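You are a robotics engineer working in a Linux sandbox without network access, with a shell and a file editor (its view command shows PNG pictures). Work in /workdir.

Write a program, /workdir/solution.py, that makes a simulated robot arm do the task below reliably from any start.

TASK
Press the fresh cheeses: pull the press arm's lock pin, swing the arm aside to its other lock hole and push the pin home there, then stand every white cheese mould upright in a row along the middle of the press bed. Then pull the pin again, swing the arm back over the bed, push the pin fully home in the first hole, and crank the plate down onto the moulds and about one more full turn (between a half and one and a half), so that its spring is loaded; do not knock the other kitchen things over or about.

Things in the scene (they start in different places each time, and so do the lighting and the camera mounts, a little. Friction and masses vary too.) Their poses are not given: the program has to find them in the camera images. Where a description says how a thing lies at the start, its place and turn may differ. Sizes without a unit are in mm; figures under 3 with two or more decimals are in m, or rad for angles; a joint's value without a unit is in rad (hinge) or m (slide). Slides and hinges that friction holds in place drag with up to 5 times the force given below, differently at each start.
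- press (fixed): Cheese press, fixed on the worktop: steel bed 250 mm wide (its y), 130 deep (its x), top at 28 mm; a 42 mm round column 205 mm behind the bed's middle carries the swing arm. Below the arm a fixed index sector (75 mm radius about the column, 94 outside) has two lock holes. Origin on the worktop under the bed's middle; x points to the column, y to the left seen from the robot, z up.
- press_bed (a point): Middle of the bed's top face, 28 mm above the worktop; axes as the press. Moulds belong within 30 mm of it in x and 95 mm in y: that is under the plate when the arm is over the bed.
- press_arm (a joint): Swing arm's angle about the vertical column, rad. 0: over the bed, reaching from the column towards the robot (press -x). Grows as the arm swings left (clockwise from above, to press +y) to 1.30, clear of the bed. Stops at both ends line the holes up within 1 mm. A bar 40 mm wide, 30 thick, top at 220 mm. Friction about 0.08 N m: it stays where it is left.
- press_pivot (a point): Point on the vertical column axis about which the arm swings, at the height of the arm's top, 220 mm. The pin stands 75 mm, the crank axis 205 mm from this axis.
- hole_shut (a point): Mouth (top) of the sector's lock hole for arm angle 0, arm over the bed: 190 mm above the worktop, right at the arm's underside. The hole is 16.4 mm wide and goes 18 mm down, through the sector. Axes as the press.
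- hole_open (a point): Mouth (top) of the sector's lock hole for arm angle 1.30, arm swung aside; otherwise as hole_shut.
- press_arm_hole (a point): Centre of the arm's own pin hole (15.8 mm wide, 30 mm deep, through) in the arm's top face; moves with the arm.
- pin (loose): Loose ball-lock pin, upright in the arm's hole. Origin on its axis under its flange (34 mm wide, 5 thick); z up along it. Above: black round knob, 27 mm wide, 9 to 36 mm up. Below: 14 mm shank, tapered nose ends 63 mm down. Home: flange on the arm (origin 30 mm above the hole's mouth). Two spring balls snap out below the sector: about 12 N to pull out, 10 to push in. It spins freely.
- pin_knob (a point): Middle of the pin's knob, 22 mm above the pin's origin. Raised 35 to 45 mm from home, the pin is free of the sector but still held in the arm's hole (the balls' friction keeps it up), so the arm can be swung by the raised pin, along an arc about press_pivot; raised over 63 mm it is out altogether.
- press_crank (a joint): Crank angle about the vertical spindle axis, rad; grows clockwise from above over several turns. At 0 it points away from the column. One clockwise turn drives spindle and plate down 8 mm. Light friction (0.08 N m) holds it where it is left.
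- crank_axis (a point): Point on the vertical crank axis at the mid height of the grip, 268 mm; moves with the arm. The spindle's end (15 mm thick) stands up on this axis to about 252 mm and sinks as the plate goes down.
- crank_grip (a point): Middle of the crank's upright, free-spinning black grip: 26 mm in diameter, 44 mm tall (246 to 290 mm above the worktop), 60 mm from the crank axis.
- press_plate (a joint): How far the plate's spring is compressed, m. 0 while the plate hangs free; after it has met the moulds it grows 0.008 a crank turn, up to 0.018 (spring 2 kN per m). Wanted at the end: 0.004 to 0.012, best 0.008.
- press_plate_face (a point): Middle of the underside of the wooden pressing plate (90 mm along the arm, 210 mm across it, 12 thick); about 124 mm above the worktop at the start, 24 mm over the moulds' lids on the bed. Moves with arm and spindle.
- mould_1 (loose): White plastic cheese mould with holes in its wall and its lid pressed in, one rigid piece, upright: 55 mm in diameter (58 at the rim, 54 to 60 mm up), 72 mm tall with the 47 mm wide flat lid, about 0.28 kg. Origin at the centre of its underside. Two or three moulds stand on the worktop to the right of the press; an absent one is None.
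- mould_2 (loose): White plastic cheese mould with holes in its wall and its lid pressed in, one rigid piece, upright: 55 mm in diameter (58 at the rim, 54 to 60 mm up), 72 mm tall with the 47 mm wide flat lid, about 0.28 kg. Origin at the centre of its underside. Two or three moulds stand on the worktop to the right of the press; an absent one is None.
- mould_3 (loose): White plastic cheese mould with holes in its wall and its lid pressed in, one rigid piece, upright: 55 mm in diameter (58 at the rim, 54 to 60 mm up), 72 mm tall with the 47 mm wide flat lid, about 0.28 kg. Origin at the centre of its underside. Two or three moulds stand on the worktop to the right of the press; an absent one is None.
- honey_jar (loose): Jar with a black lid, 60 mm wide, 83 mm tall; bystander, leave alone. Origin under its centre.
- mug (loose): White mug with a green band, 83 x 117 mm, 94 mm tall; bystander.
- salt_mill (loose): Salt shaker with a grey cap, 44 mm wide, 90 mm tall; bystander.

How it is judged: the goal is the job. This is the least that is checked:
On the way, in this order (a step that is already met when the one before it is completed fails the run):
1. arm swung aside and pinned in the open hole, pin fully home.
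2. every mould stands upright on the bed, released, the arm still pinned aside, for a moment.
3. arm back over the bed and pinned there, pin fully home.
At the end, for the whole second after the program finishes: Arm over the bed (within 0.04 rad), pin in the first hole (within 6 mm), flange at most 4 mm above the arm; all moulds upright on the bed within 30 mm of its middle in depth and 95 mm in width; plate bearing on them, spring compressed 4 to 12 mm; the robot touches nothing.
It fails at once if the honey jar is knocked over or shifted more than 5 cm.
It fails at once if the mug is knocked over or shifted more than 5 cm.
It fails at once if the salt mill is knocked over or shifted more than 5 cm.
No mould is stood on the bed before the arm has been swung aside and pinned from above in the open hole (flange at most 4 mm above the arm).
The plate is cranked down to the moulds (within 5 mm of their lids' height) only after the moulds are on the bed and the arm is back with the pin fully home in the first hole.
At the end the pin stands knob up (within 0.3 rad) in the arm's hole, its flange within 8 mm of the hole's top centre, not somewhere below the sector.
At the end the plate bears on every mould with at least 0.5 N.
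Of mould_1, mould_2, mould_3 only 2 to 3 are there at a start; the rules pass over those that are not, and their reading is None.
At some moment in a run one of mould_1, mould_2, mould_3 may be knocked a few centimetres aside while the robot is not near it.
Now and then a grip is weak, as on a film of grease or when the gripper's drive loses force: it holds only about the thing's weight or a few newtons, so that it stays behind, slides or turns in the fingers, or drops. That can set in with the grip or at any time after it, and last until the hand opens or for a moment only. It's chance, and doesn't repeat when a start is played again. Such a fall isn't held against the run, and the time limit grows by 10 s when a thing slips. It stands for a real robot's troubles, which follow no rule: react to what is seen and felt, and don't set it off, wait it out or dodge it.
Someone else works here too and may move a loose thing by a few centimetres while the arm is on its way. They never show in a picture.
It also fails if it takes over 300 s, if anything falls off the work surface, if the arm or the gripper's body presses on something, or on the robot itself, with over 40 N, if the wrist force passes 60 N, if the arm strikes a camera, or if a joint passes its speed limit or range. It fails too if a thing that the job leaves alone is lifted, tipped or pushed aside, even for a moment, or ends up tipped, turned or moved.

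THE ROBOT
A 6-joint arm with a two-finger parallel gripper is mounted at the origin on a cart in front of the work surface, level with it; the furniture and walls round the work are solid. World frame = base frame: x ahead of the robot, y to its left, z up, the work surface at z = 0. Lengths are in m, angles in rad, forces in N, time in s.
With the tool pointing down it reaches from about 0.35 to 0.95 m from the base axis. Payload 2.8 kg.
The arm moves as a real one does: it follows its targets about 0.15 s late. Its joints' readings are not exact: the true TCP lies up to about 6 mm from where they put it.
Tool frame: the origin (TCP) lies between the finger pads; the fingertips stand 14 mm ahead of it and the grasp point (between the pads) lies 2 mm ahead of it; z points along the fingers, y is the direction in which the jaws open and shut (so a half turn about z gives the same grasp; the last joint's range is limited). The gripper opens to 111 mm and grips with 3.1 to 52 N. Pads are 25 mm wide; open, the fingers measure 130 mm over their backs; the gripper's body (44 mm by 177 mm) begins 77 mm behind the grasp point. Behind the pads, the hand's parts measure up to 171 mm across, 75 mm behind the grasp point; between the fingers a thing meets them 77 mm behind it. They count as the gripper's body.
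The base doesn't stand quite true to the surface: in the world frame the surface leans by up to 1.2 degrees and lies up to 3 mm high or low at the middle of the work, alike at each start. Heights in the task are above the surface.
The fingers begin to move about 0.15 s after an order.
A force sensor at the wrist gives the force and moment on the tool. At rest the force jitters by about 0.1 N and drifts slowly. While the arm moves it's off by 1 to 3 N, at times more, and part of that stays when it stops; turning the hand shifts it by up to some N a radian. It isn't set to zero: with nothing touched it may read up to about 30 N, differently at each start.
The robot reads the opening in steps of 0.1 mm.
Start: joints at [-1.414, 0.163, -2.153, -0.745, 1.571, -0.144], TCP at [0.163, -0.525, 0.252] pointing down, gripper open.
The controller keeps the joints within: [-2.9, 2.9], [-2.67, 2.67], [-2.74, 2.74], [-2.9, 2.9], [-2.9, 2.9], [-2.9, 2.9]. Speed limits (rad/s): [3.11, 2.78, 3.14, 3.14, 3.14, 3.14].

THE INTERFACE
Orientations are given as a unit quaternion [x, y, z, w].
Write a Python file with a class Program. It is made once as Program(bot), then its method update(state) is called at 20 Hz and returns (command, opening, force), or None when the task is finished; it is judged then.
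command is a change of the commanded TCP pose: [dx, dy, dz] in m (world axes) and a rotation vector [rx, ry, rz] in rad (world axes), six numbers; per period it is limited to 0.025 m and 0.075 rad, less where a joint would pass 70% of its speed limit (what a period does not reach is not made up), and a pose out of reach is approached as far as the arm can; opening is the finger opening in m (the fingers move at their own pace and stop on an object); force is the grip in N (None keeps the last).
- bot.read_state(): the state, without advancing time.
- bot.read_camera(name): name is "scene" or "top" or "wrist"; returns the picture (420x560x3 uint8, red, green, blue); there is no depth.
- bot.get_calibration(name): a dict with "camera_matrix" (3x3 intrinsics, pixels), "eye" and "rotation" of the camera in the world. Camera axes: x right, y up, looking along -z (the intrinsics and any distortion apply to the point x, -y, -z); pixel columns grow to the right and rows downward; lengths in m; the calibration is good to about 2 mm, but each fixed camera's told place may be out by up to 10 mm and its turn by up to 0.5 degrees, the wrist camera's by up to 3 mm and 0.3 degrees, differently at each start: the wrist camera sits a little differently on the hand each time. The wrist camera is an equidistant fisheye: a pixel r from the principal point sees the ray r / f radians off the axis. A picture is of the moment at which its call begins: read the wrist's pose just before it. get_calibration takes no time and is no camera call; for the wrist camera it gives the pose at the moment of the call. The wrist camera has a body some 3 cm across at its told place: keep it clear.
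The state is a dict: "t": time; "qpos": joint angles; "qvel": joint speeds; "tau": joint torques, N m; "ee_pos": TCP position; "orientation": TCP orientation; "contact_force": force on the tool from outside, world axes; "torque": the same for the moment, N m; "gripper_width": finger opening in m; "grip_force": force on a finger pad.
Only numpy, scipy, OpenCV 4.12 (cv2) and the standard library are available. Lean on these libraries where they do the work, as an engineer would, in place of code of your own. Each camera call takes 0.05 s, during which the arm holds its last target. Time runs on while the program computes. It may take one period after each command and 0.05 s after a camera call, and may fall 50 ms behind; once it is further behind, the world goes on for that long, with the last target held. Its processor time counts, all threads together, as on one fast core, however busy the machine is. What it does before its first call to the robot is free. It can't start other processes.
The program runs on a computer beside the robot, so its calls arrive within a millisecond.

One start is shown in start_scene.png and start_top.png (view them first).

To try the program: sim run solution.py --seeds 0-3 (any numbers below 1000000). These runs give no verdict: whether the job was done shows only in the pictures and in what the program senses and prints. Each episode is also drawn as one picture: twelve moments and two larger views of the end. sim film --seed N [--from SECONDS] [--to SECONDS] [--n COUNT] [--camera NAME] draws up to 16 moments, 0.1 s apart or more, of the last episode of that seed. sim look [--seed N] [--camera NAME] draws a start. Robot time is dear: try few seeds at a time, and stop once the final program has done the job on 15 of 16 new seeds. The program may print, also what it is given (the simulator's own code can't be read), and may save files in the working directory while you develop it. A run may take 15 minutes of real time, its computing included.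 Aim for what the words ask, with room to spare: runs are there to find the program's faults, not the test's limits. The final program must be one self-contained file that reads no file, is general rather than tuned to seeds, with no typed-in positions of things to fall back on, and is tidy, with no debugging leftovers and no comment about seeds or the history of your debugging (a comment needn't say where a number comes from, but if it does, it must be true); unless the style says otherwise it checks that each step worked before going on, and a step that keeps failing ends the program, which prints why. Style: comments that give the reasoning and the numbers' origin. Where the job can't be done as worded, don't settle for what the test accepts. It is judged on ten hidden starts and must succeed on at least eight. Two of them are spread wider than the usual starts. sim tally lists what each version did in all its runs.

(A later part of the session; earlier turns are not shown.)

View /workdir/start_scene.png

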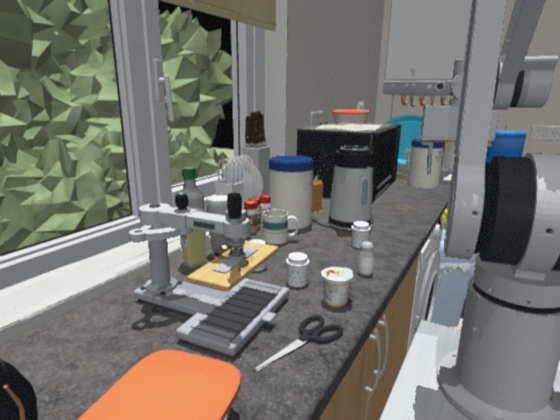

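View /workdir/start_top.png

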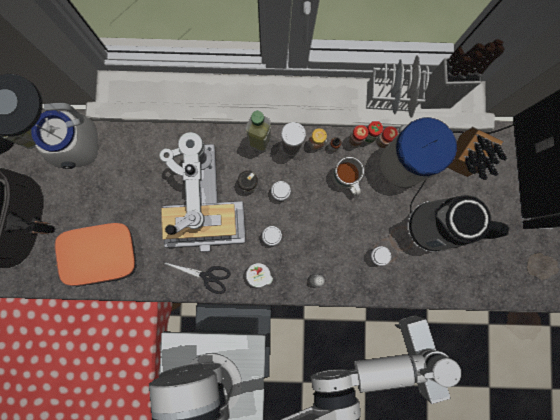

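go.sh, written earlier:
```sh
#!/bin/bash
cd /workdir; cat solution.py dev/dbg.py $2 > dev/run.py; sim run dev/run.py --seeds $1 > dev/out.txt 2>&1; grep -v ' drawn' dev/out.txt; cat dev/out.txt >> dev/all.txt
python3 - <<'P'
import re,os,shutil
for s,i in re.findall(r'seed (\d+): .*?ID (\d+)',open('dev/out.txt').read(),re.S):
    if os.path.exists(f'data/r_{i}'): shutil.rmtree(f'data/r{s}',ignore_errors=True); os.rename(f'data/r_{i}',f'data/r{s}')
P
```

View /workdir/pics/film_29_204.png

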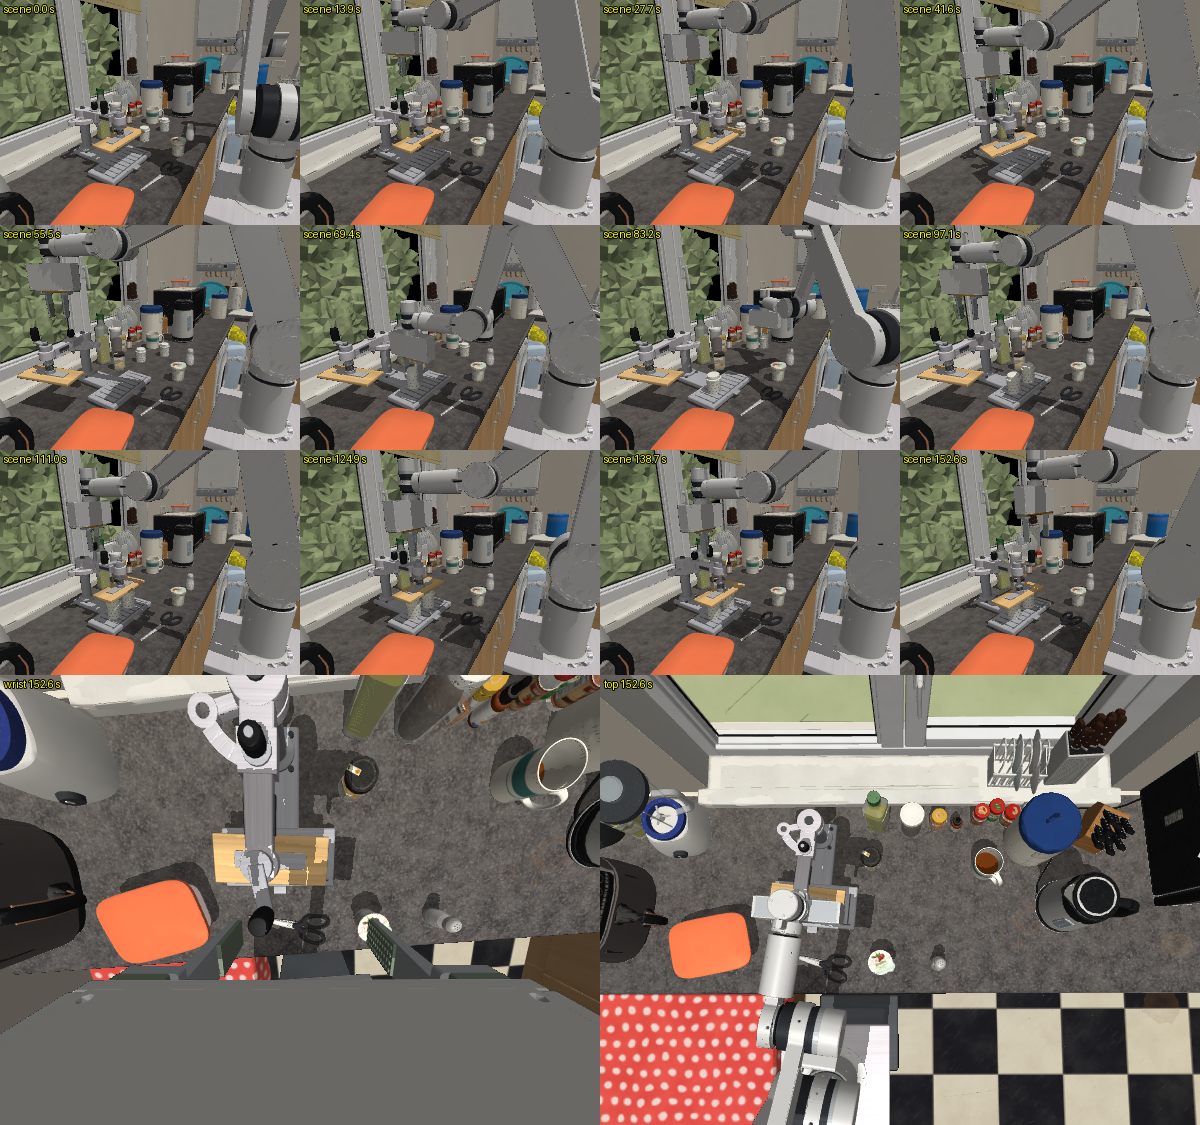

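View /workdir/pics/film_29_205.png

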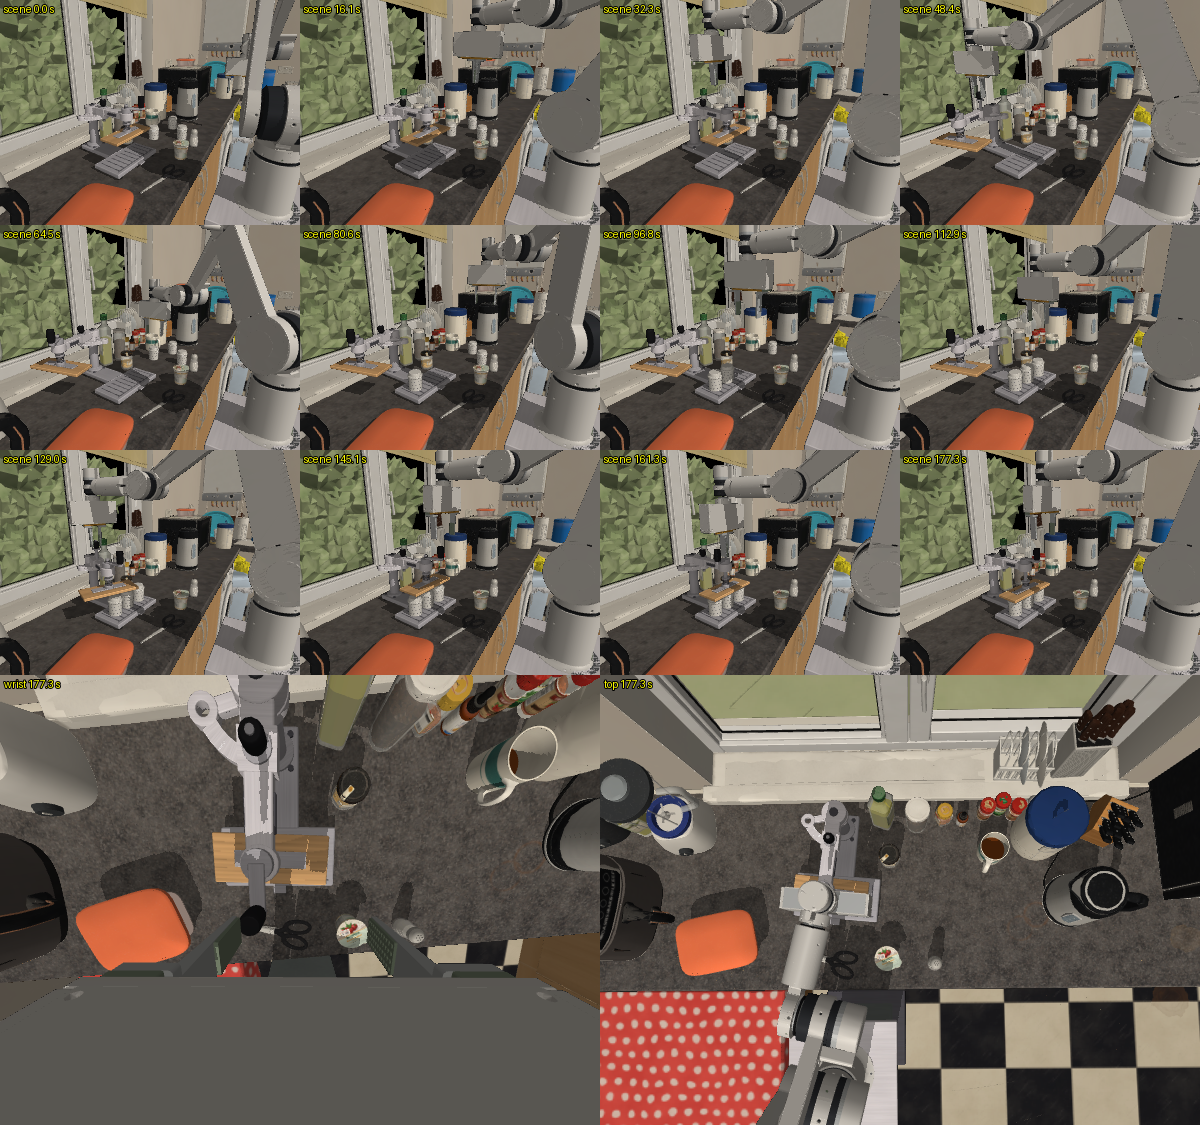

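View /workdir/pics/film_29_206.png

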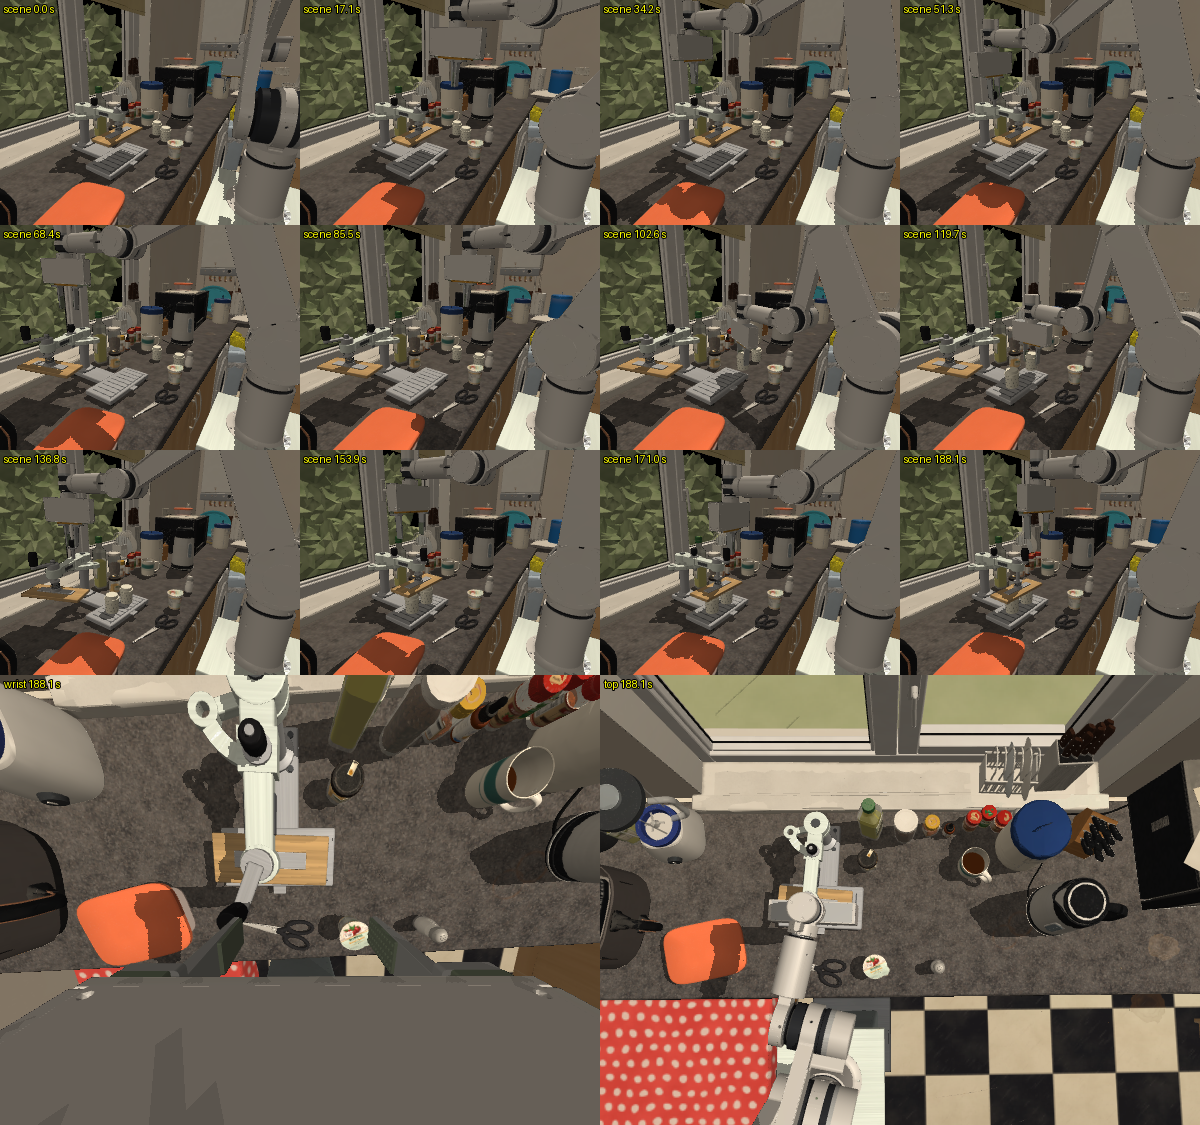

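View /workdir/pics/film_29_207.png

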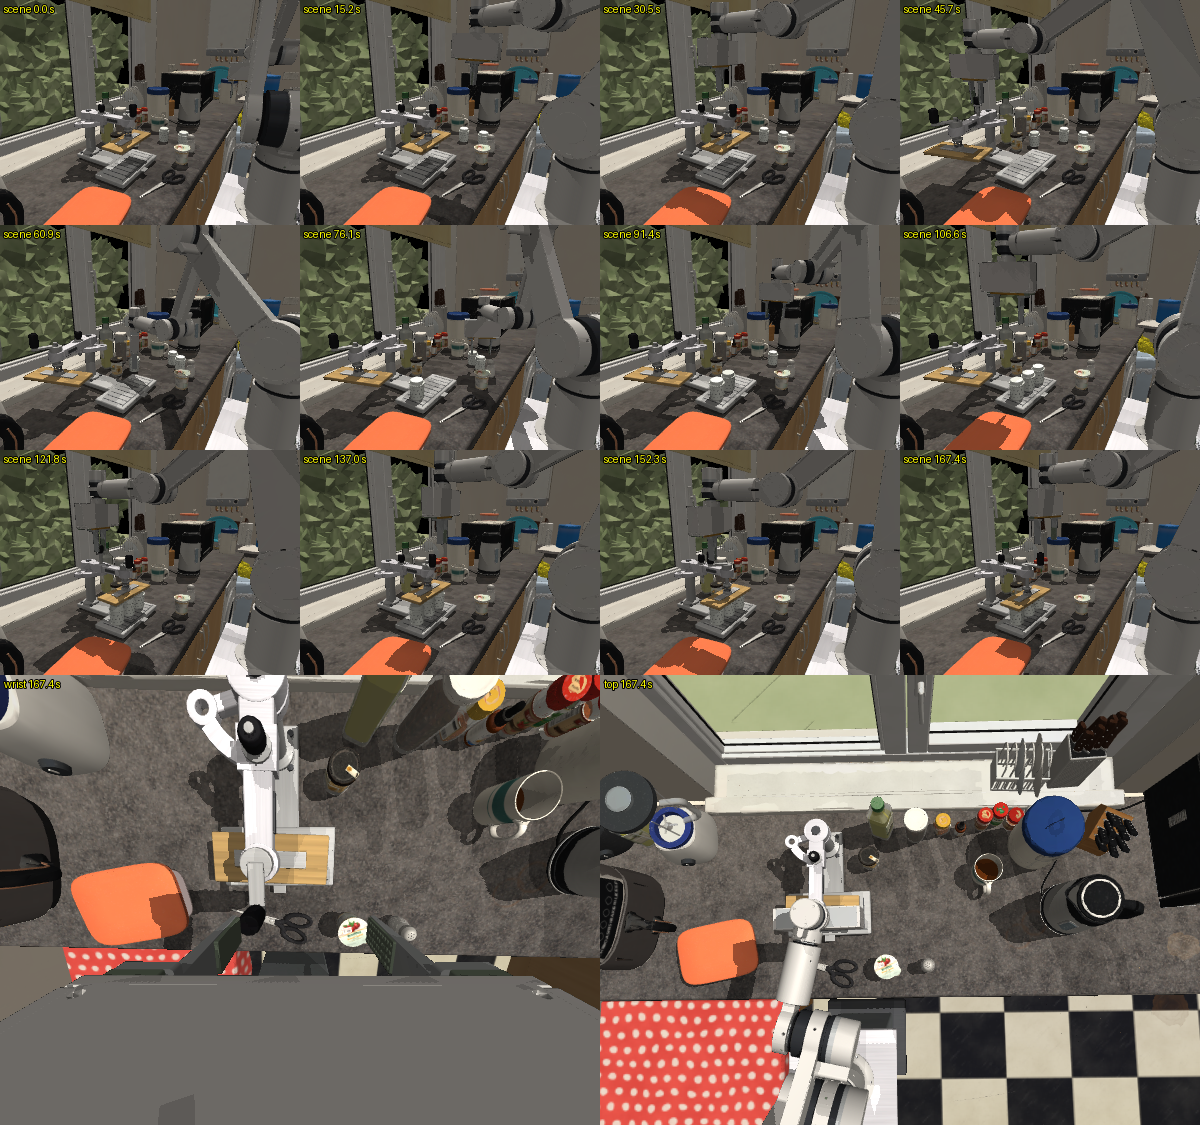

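```bash
cd /workdir && cat dev/sw.py; cat dev/ld.py; ls data; cat dev/go.sh; sed -n 345,492p solution.py
```

```bash
cd /workdir && python3 -c "
import cv2,numpy as np
ims=[]
for f in ['25_200','25_201','25_202','25_203','29_204','29_205','29_206','29_207']:
    im=cv2.imread(f'pics/film_{f}.png')[675:,:600]
    ims.append(cv2.resize(im[0:250,180:350],None,fx=2.2,fy=2.2,interpolation=cv2.INTER_CUBIC))
cv2.imwrite('m.png',np.vstack([np.hstack(ims[:4]),np.hstack(ims[4:])]))"
```

View /workdir/m.png

```text
from ld import *
for s in sys.argv[1:]:
    S=shots(s);L=log(s);V=[view(x) for x in S]
    groups=[[v for v in V if v.tag.startswith('look_at_arm')][:2]]
    C=[v for v in V if v.tag.startswith('look_at_crank')];groups+=[C[i:i+3] for i in range(0,len(C),3)]
    p0=groups[1][0].press
    for k,G in enumerate(groups):
        t=float(G[-1].tag.split()[1]);p=Press(**([l for l in L if l['t']>t+.06]+[L[-1]])[0]['press'])
        pl=fit_edges(G,lambda v:[sides(v[:3],v[3],PLATE_HALF,range(4),1,PLATE_THICKNESS,'wood')],np.r_[p.on_arm(CRANK_REACH,p.plate+.012),p.arm_yaw],[.003,.003,.004,.02])[0]
        bd=fit_edges(G,lambda v:[sides(v[:3],v[3],BED_HALF-.001,range(4),1,0)],np.r_[p.on_bed(),p.yaw],[.003,.003,.004,.02],reaches=(3,2,1.5))[0]
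        ba=fit_edges(G,lambda v:[sides(v[:3],v[3],(0.035, 0.018), (1, 3), 1)],np.r_[p.on_arm(.14,ARM_TOP),p.arm_yaw],[.003,.003,.001,.02],reaches=(3,2,1.5))[0]
        q=fit_press(G,replace(p0,plate=p.plate,swing=p.swing),dict(x=.001,y=.001,swing=.02,plate=.005),Press.plate_outlines)[0]
        print(s,t,'crank %.2f'%p.crank,'swing prog %.4f  plate-vs-bed %.4f bar-vs-bed %.4f  bedyaw-yaw %.4f'%(p.swing,bd[3]-pl[3],bd[3]-ba[3],bd[3]-p.yaw),'plate prog %.1f abs %.1f fixz %.1f bed %.1f'%(p.plate*1e3,(pl[2]-.012)*1e3,q.plate*1e3,bd[2]*1e3),'pred %.1f'%(124-p.crank*8/2/np.pi))
import pickle,glob,sys,time
exec(open('/workdir/solution.py').read())
np.set_printoptions(precision=4,suppress=True,linewidth=190,legacy='1.25')
def shots(s): return [pickle.load(open(f,'rb')) for f in sorted(glob.glob(f'/workdir/data/r{s}/[0-9]*'))]
def view(sh):
    v=View(sh[0],sh[2],sh[3],sh[4]['orientation']).place(Frame(*sh[5][:2]),sh[5][2]);v.im=sh[2];v.tag=sh[1];v.press=sh[5][3] and Press(**sh[5][3]);v.moulds=sh[5][4];return v
def log(s):
    L=[];f=open(f'/workdir/data/r{s}/log','rb')
    while 1:
        try:L.append(pickle.load(f))
        except Exception: return L
def draw(v,outs=(),f=1):
    im=cv2.resize(v.im[...,::-1].copy(),None,fx=f,fy=f,interpolation=cv2.INTER_CUBIC)
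    for o in outs:
        for p in v.project(o.seen_from(v)): cv2.circle(im,tuple(int(x) for x in (p+.5)*f),1 if f>1 else 0,(0,0,255),-1)
    cv2.putText(im,v.tag,(5,18),0,.6,(0,255,255),2)
    return im
def mont(ims,nc,name='/workdir/m.png'):
    ims=list(ims)
    while len(ims)%nc: ims.append(ims[0]*0)
    cv2.imwrite(name,np.vstack([np.hstack(ims[i:i+nc]) for i in range(0,len(ims),nc)]))
p0_0.pkl
p1.pkl
p3.pkl
r100
r100d
r100s
r101
r102
r102d
r23
r24
r6
r6a
s20.pkl
s23.pkl
s6.pkl
top
#!/bin/bash
cd /workdir; cat solution.py dev/dbg.py $2 > dev/run.py; sim run dev/run.py --seeds $1 > dev/out.txt 2>&1; grep -v ' drawn' dev/out.txt; cat dev/out.txt >> dev/all.txt
python3 - <<'P'
import re,os,shutil
for s,i in re.findall(r'seed (\d+): .*?ID (\d+)',open('dev/out.txt').read(),re.S):
    if os.path.exists(f'data/r_{i}'): shutil.rmtree(f'data/r{s}',ignore_errors=True); os.rename(f'data/r_{i}',f'data/r{s}')
P
    def bed_coordinates(self, points):
        return (points - self.on_bed()) @ heading(self.yaw + np.array([0, np.pi / 2])).T

    def pin(self, height):
        return self.on_arm(PIN_REACH, ARM_TOP + self.lift + height)

    def grip(self, height):
        return (self.on_arm(CRANK_REACH, height)
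                + CRANK_RADIUS * heading(self.arm_yaw + np.pi - self.crank))

    def bar_outlines(self):
        # The stretch between pin and crank; its flat top is 36 mm wide (measured).
        return [sides(self.on_arm(0.140, ARM_TOP), self.arm_yaw, (0.035, 0.018), (1, 3), 1)]

    def frame_outlines(self):
        open_hole = replace(self, swing=OPEN_ANGLE).on_arm(PIN_REACH, SECTOR_TOP)
        uncovered = self.swing < OPEN_ANGLE / 2
        return [circle(self.on_arm(0, ARM_TOP), HUB_RADIUS, 1),
                circle(self.on_arm(0, CAP_TOP), CAP_RADIUS, -1),
                circle(open_hole, RING_RADIUS, int(uncovered))] + self.bar_outlines()

    def pin_outlines(self):
        lean = (self.knob_along * heading(self.arm_yaw)
                + self.knob_across * heading(self.arm_yaw + np.pi / 2))
        # The knob's edges are rounded, so 3 mm are left off at either end; it is at about
        # 0.8 of the button's height over the hole, and leans by that much.
        return [circle(self.pin(BUTTON_TOP) + lean, BUTTON_RADIUS, 1),
                circle(self.pin(0.033) + 0.8 * lean, 0.0135, -1, depth=0.021)]

    def plate_outlines(self):
        top = self.on_arm(CRANK_REACH, self.plate + PLATE_THICKNESS)
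        return [sides(top, self.arm_yaw, PLATE_HALF, range(4), 1, PLATE_THICKNESS, "wood")]

    def grip_outlines(self):
        return [circle(self.grip(0.287), 0.013, -1, depth=0.038)]

    def outlines(self):
        return self.frame_outlines() + self.pin_outlines() + self.plate_outlines()


def fit_press(views, press, spreads, outlines=Press.outlines, **options):
    """Refine the fields named in `spreads`; returns the press and the mount's correction."""
    def with_values(values):
        return replace(press, **dict(zip(spreads, values)))

    values, mount = fit_edges(views, lambda v: outlines(with_values(v)),
                              [getattr(press, name) for name in spreads],
                              list(spreads.values()), **options)
    return with_values(values), mount


def hub_map(view, grid):
    """How like the top of the column, a bright boss with a dark cap, each cell looks."""
    return disc_map(view, grid, ARM_TOP, HUB_RADIUS) - disc_map(view, grid, CAP_TOP, CAP_RADIUS)


def find_press(view):
    """The press in the top picture: hub-like discs, each tried at every likely yaw."""
    grid = Grid((0.35, -0.7), (1.0, 0.7), 0.003)      # what the robot can reach
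    trials = [Press(*hub, yaw) for _, hub in peaks(hub_map(view, grid), grid, 0.3, 0.03)[:3]
              for yaw in np.arange(-0.8, 0.81, 0.04)]
    if not trials:
        raise Failure("the top camera shows no press")
    best = max(trials, key=lambda press: support([view], press.outlines(), slack=1.0))
    return fit_press([view], best, dict(x=0.005, y=0.005, yaw=0.04), reaches=(2.5, 1.5))[0]


def refine_press(views, rough):
    """The press in the wrist pictures, the last of which looks straight down on the column."""
    # The top camera may be 10 mm and 0.5 degrees (11 mm) out, too far for the edge search.
    grid = Grid(rough.foot - 0.075, rough.foot + 0.075, 0.0015)
    hub = peaks(hub_map(views[-1], grid), grid, -np.inf, 0.03)[0][1]
    return fit_press(views, replace(rough, x=hub[0], y=hub[1]),
                     dict(x=0.005, y=0.005, z=0.005, yaw=0.03, plate=0.004),
                     reaches=(11, 6, 4), mount_spread=0.003)[0]


def find_lean(views, press, frame):
    """The frame in which the press stands upright on z = 0, and the press in that frame."""
    centre = press.pin(0)

    def turn(values):
        return Rotation.from_rotvec([values[0], values[1], 0]).as_matrix()

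    def model(values):
        moved = Press(*values[2:6], plate=values[6])
        return [replace(outline, points=centre + (outline.points - centre) @ turn(values).T)
                for outline in moved.outlines()]

    values, mount = fit_edges(views, model,
                              [0, 0, press.x, press.y, press.z, press.yaw, press.plate],
                              [0.02, 0.02, 0.005, 0.005, 0.005, 0.02, 0.005], mount_spread=0.002)
    axes = frame.axes @ turn(values)
    foot = frame.origin + frame.axes @ (centre + turn(values) @ (values[2:5] - centre))
    upright = Frame(axes, UP * (foot @ axes[:, 2]) / axes[2, 2])
    return upright, mount, Press(*upright.point(foot), values[5], plate=values[6])


def find_arm(views, press):
    """The swing and the pin's lift, searched over their whole ranges, then refined."""
    press = max((replace(press, swing=swing) for swing in np.linspace(0, OPEN_ANGLE, 53)),
                key=lambda p: support(views, p.bar_outlines() + p.plate_outlines(), 3.0))
    press = fit_press(views, press, dict(x=0.003, y=0.003, z=0.002, swing=0.03, plate=0.004),
                      lambda p: p.frame_outlines() + p.plate_outlines(), reaches=(8, 4, 2))[0]
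    return find_pin(views, press)


def find_pin(views, press):
    """The pin's lift and lean, from the pale button on its knob.

    One picture cannot tell lift from a lean along the arm; that is then left as it was.
    """
    axis = press.pin(0)
    grid = Grid(axis - 0.02, axis + 0.02, 0.0007)
    along, across = np.moveaxis((grid.points(0) - axis)
                                @ heading(press.arm_yaw + np.array([0, np.pi / 2])).T, -1, 0)
    free = dict(lift=0.005, knob_across=0.003)
    allowed = np.hypot(along, across) < 0.012
    if len(views) > 1:
        free.update(knob_along=0.003)
    else:
        allowed &= np.abs(along - press.knob_along) < 0.0007
    lifts = np.arange(-0.008, 0.064, 0.002)
    score = np.array([sum(disc_map(view, grid, press.z + ARM_TOP + lift + BUTTON_TOP, BUTTON_RADIUS)
                          for view in views) * allowed for lift in lifts])
    k, i, j = np.unravel_index(score.argmax(), score.shape)
    press = replace(press, lift=lifts[k], knob_across=across[i, j],
                    knob_along=along[i, j] if len(views) > 1 else press.knob_along)
    return fit_press(views, press, free, Press.pin_outlines, reaches=(3, 2))[0]


def find_crank(views, press):
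    """The crank's angle, within a half turn of the last known: where the black grip is."""
    def blackness(trial):
        inside = circle(trial.grip(0.28), 0.007, -1, count=8).points
        total = 0.0
        for view in views:
            pixels = view.project(inside)
            # A hidden place counts as neither black nor bright.
            total -= np.where(view.shows(pixels), view.sample("shade", pixels), 4.3).mean()
        return total / len(views) + 2 * support(views, trial.grip_outlines(), slack=1.0)

    trials = [replace(press, crank=press.crank + turn) for turn in np.arange(-np.pi, np.pi, 0.06)]
    return fit_press(views, max(trials, key=blackness), dict(crank=0.05), Press.grip_outlines,
                     reaches=(4, 2.5))[0]


# ---------------------------------------------------------------- the moulds
```

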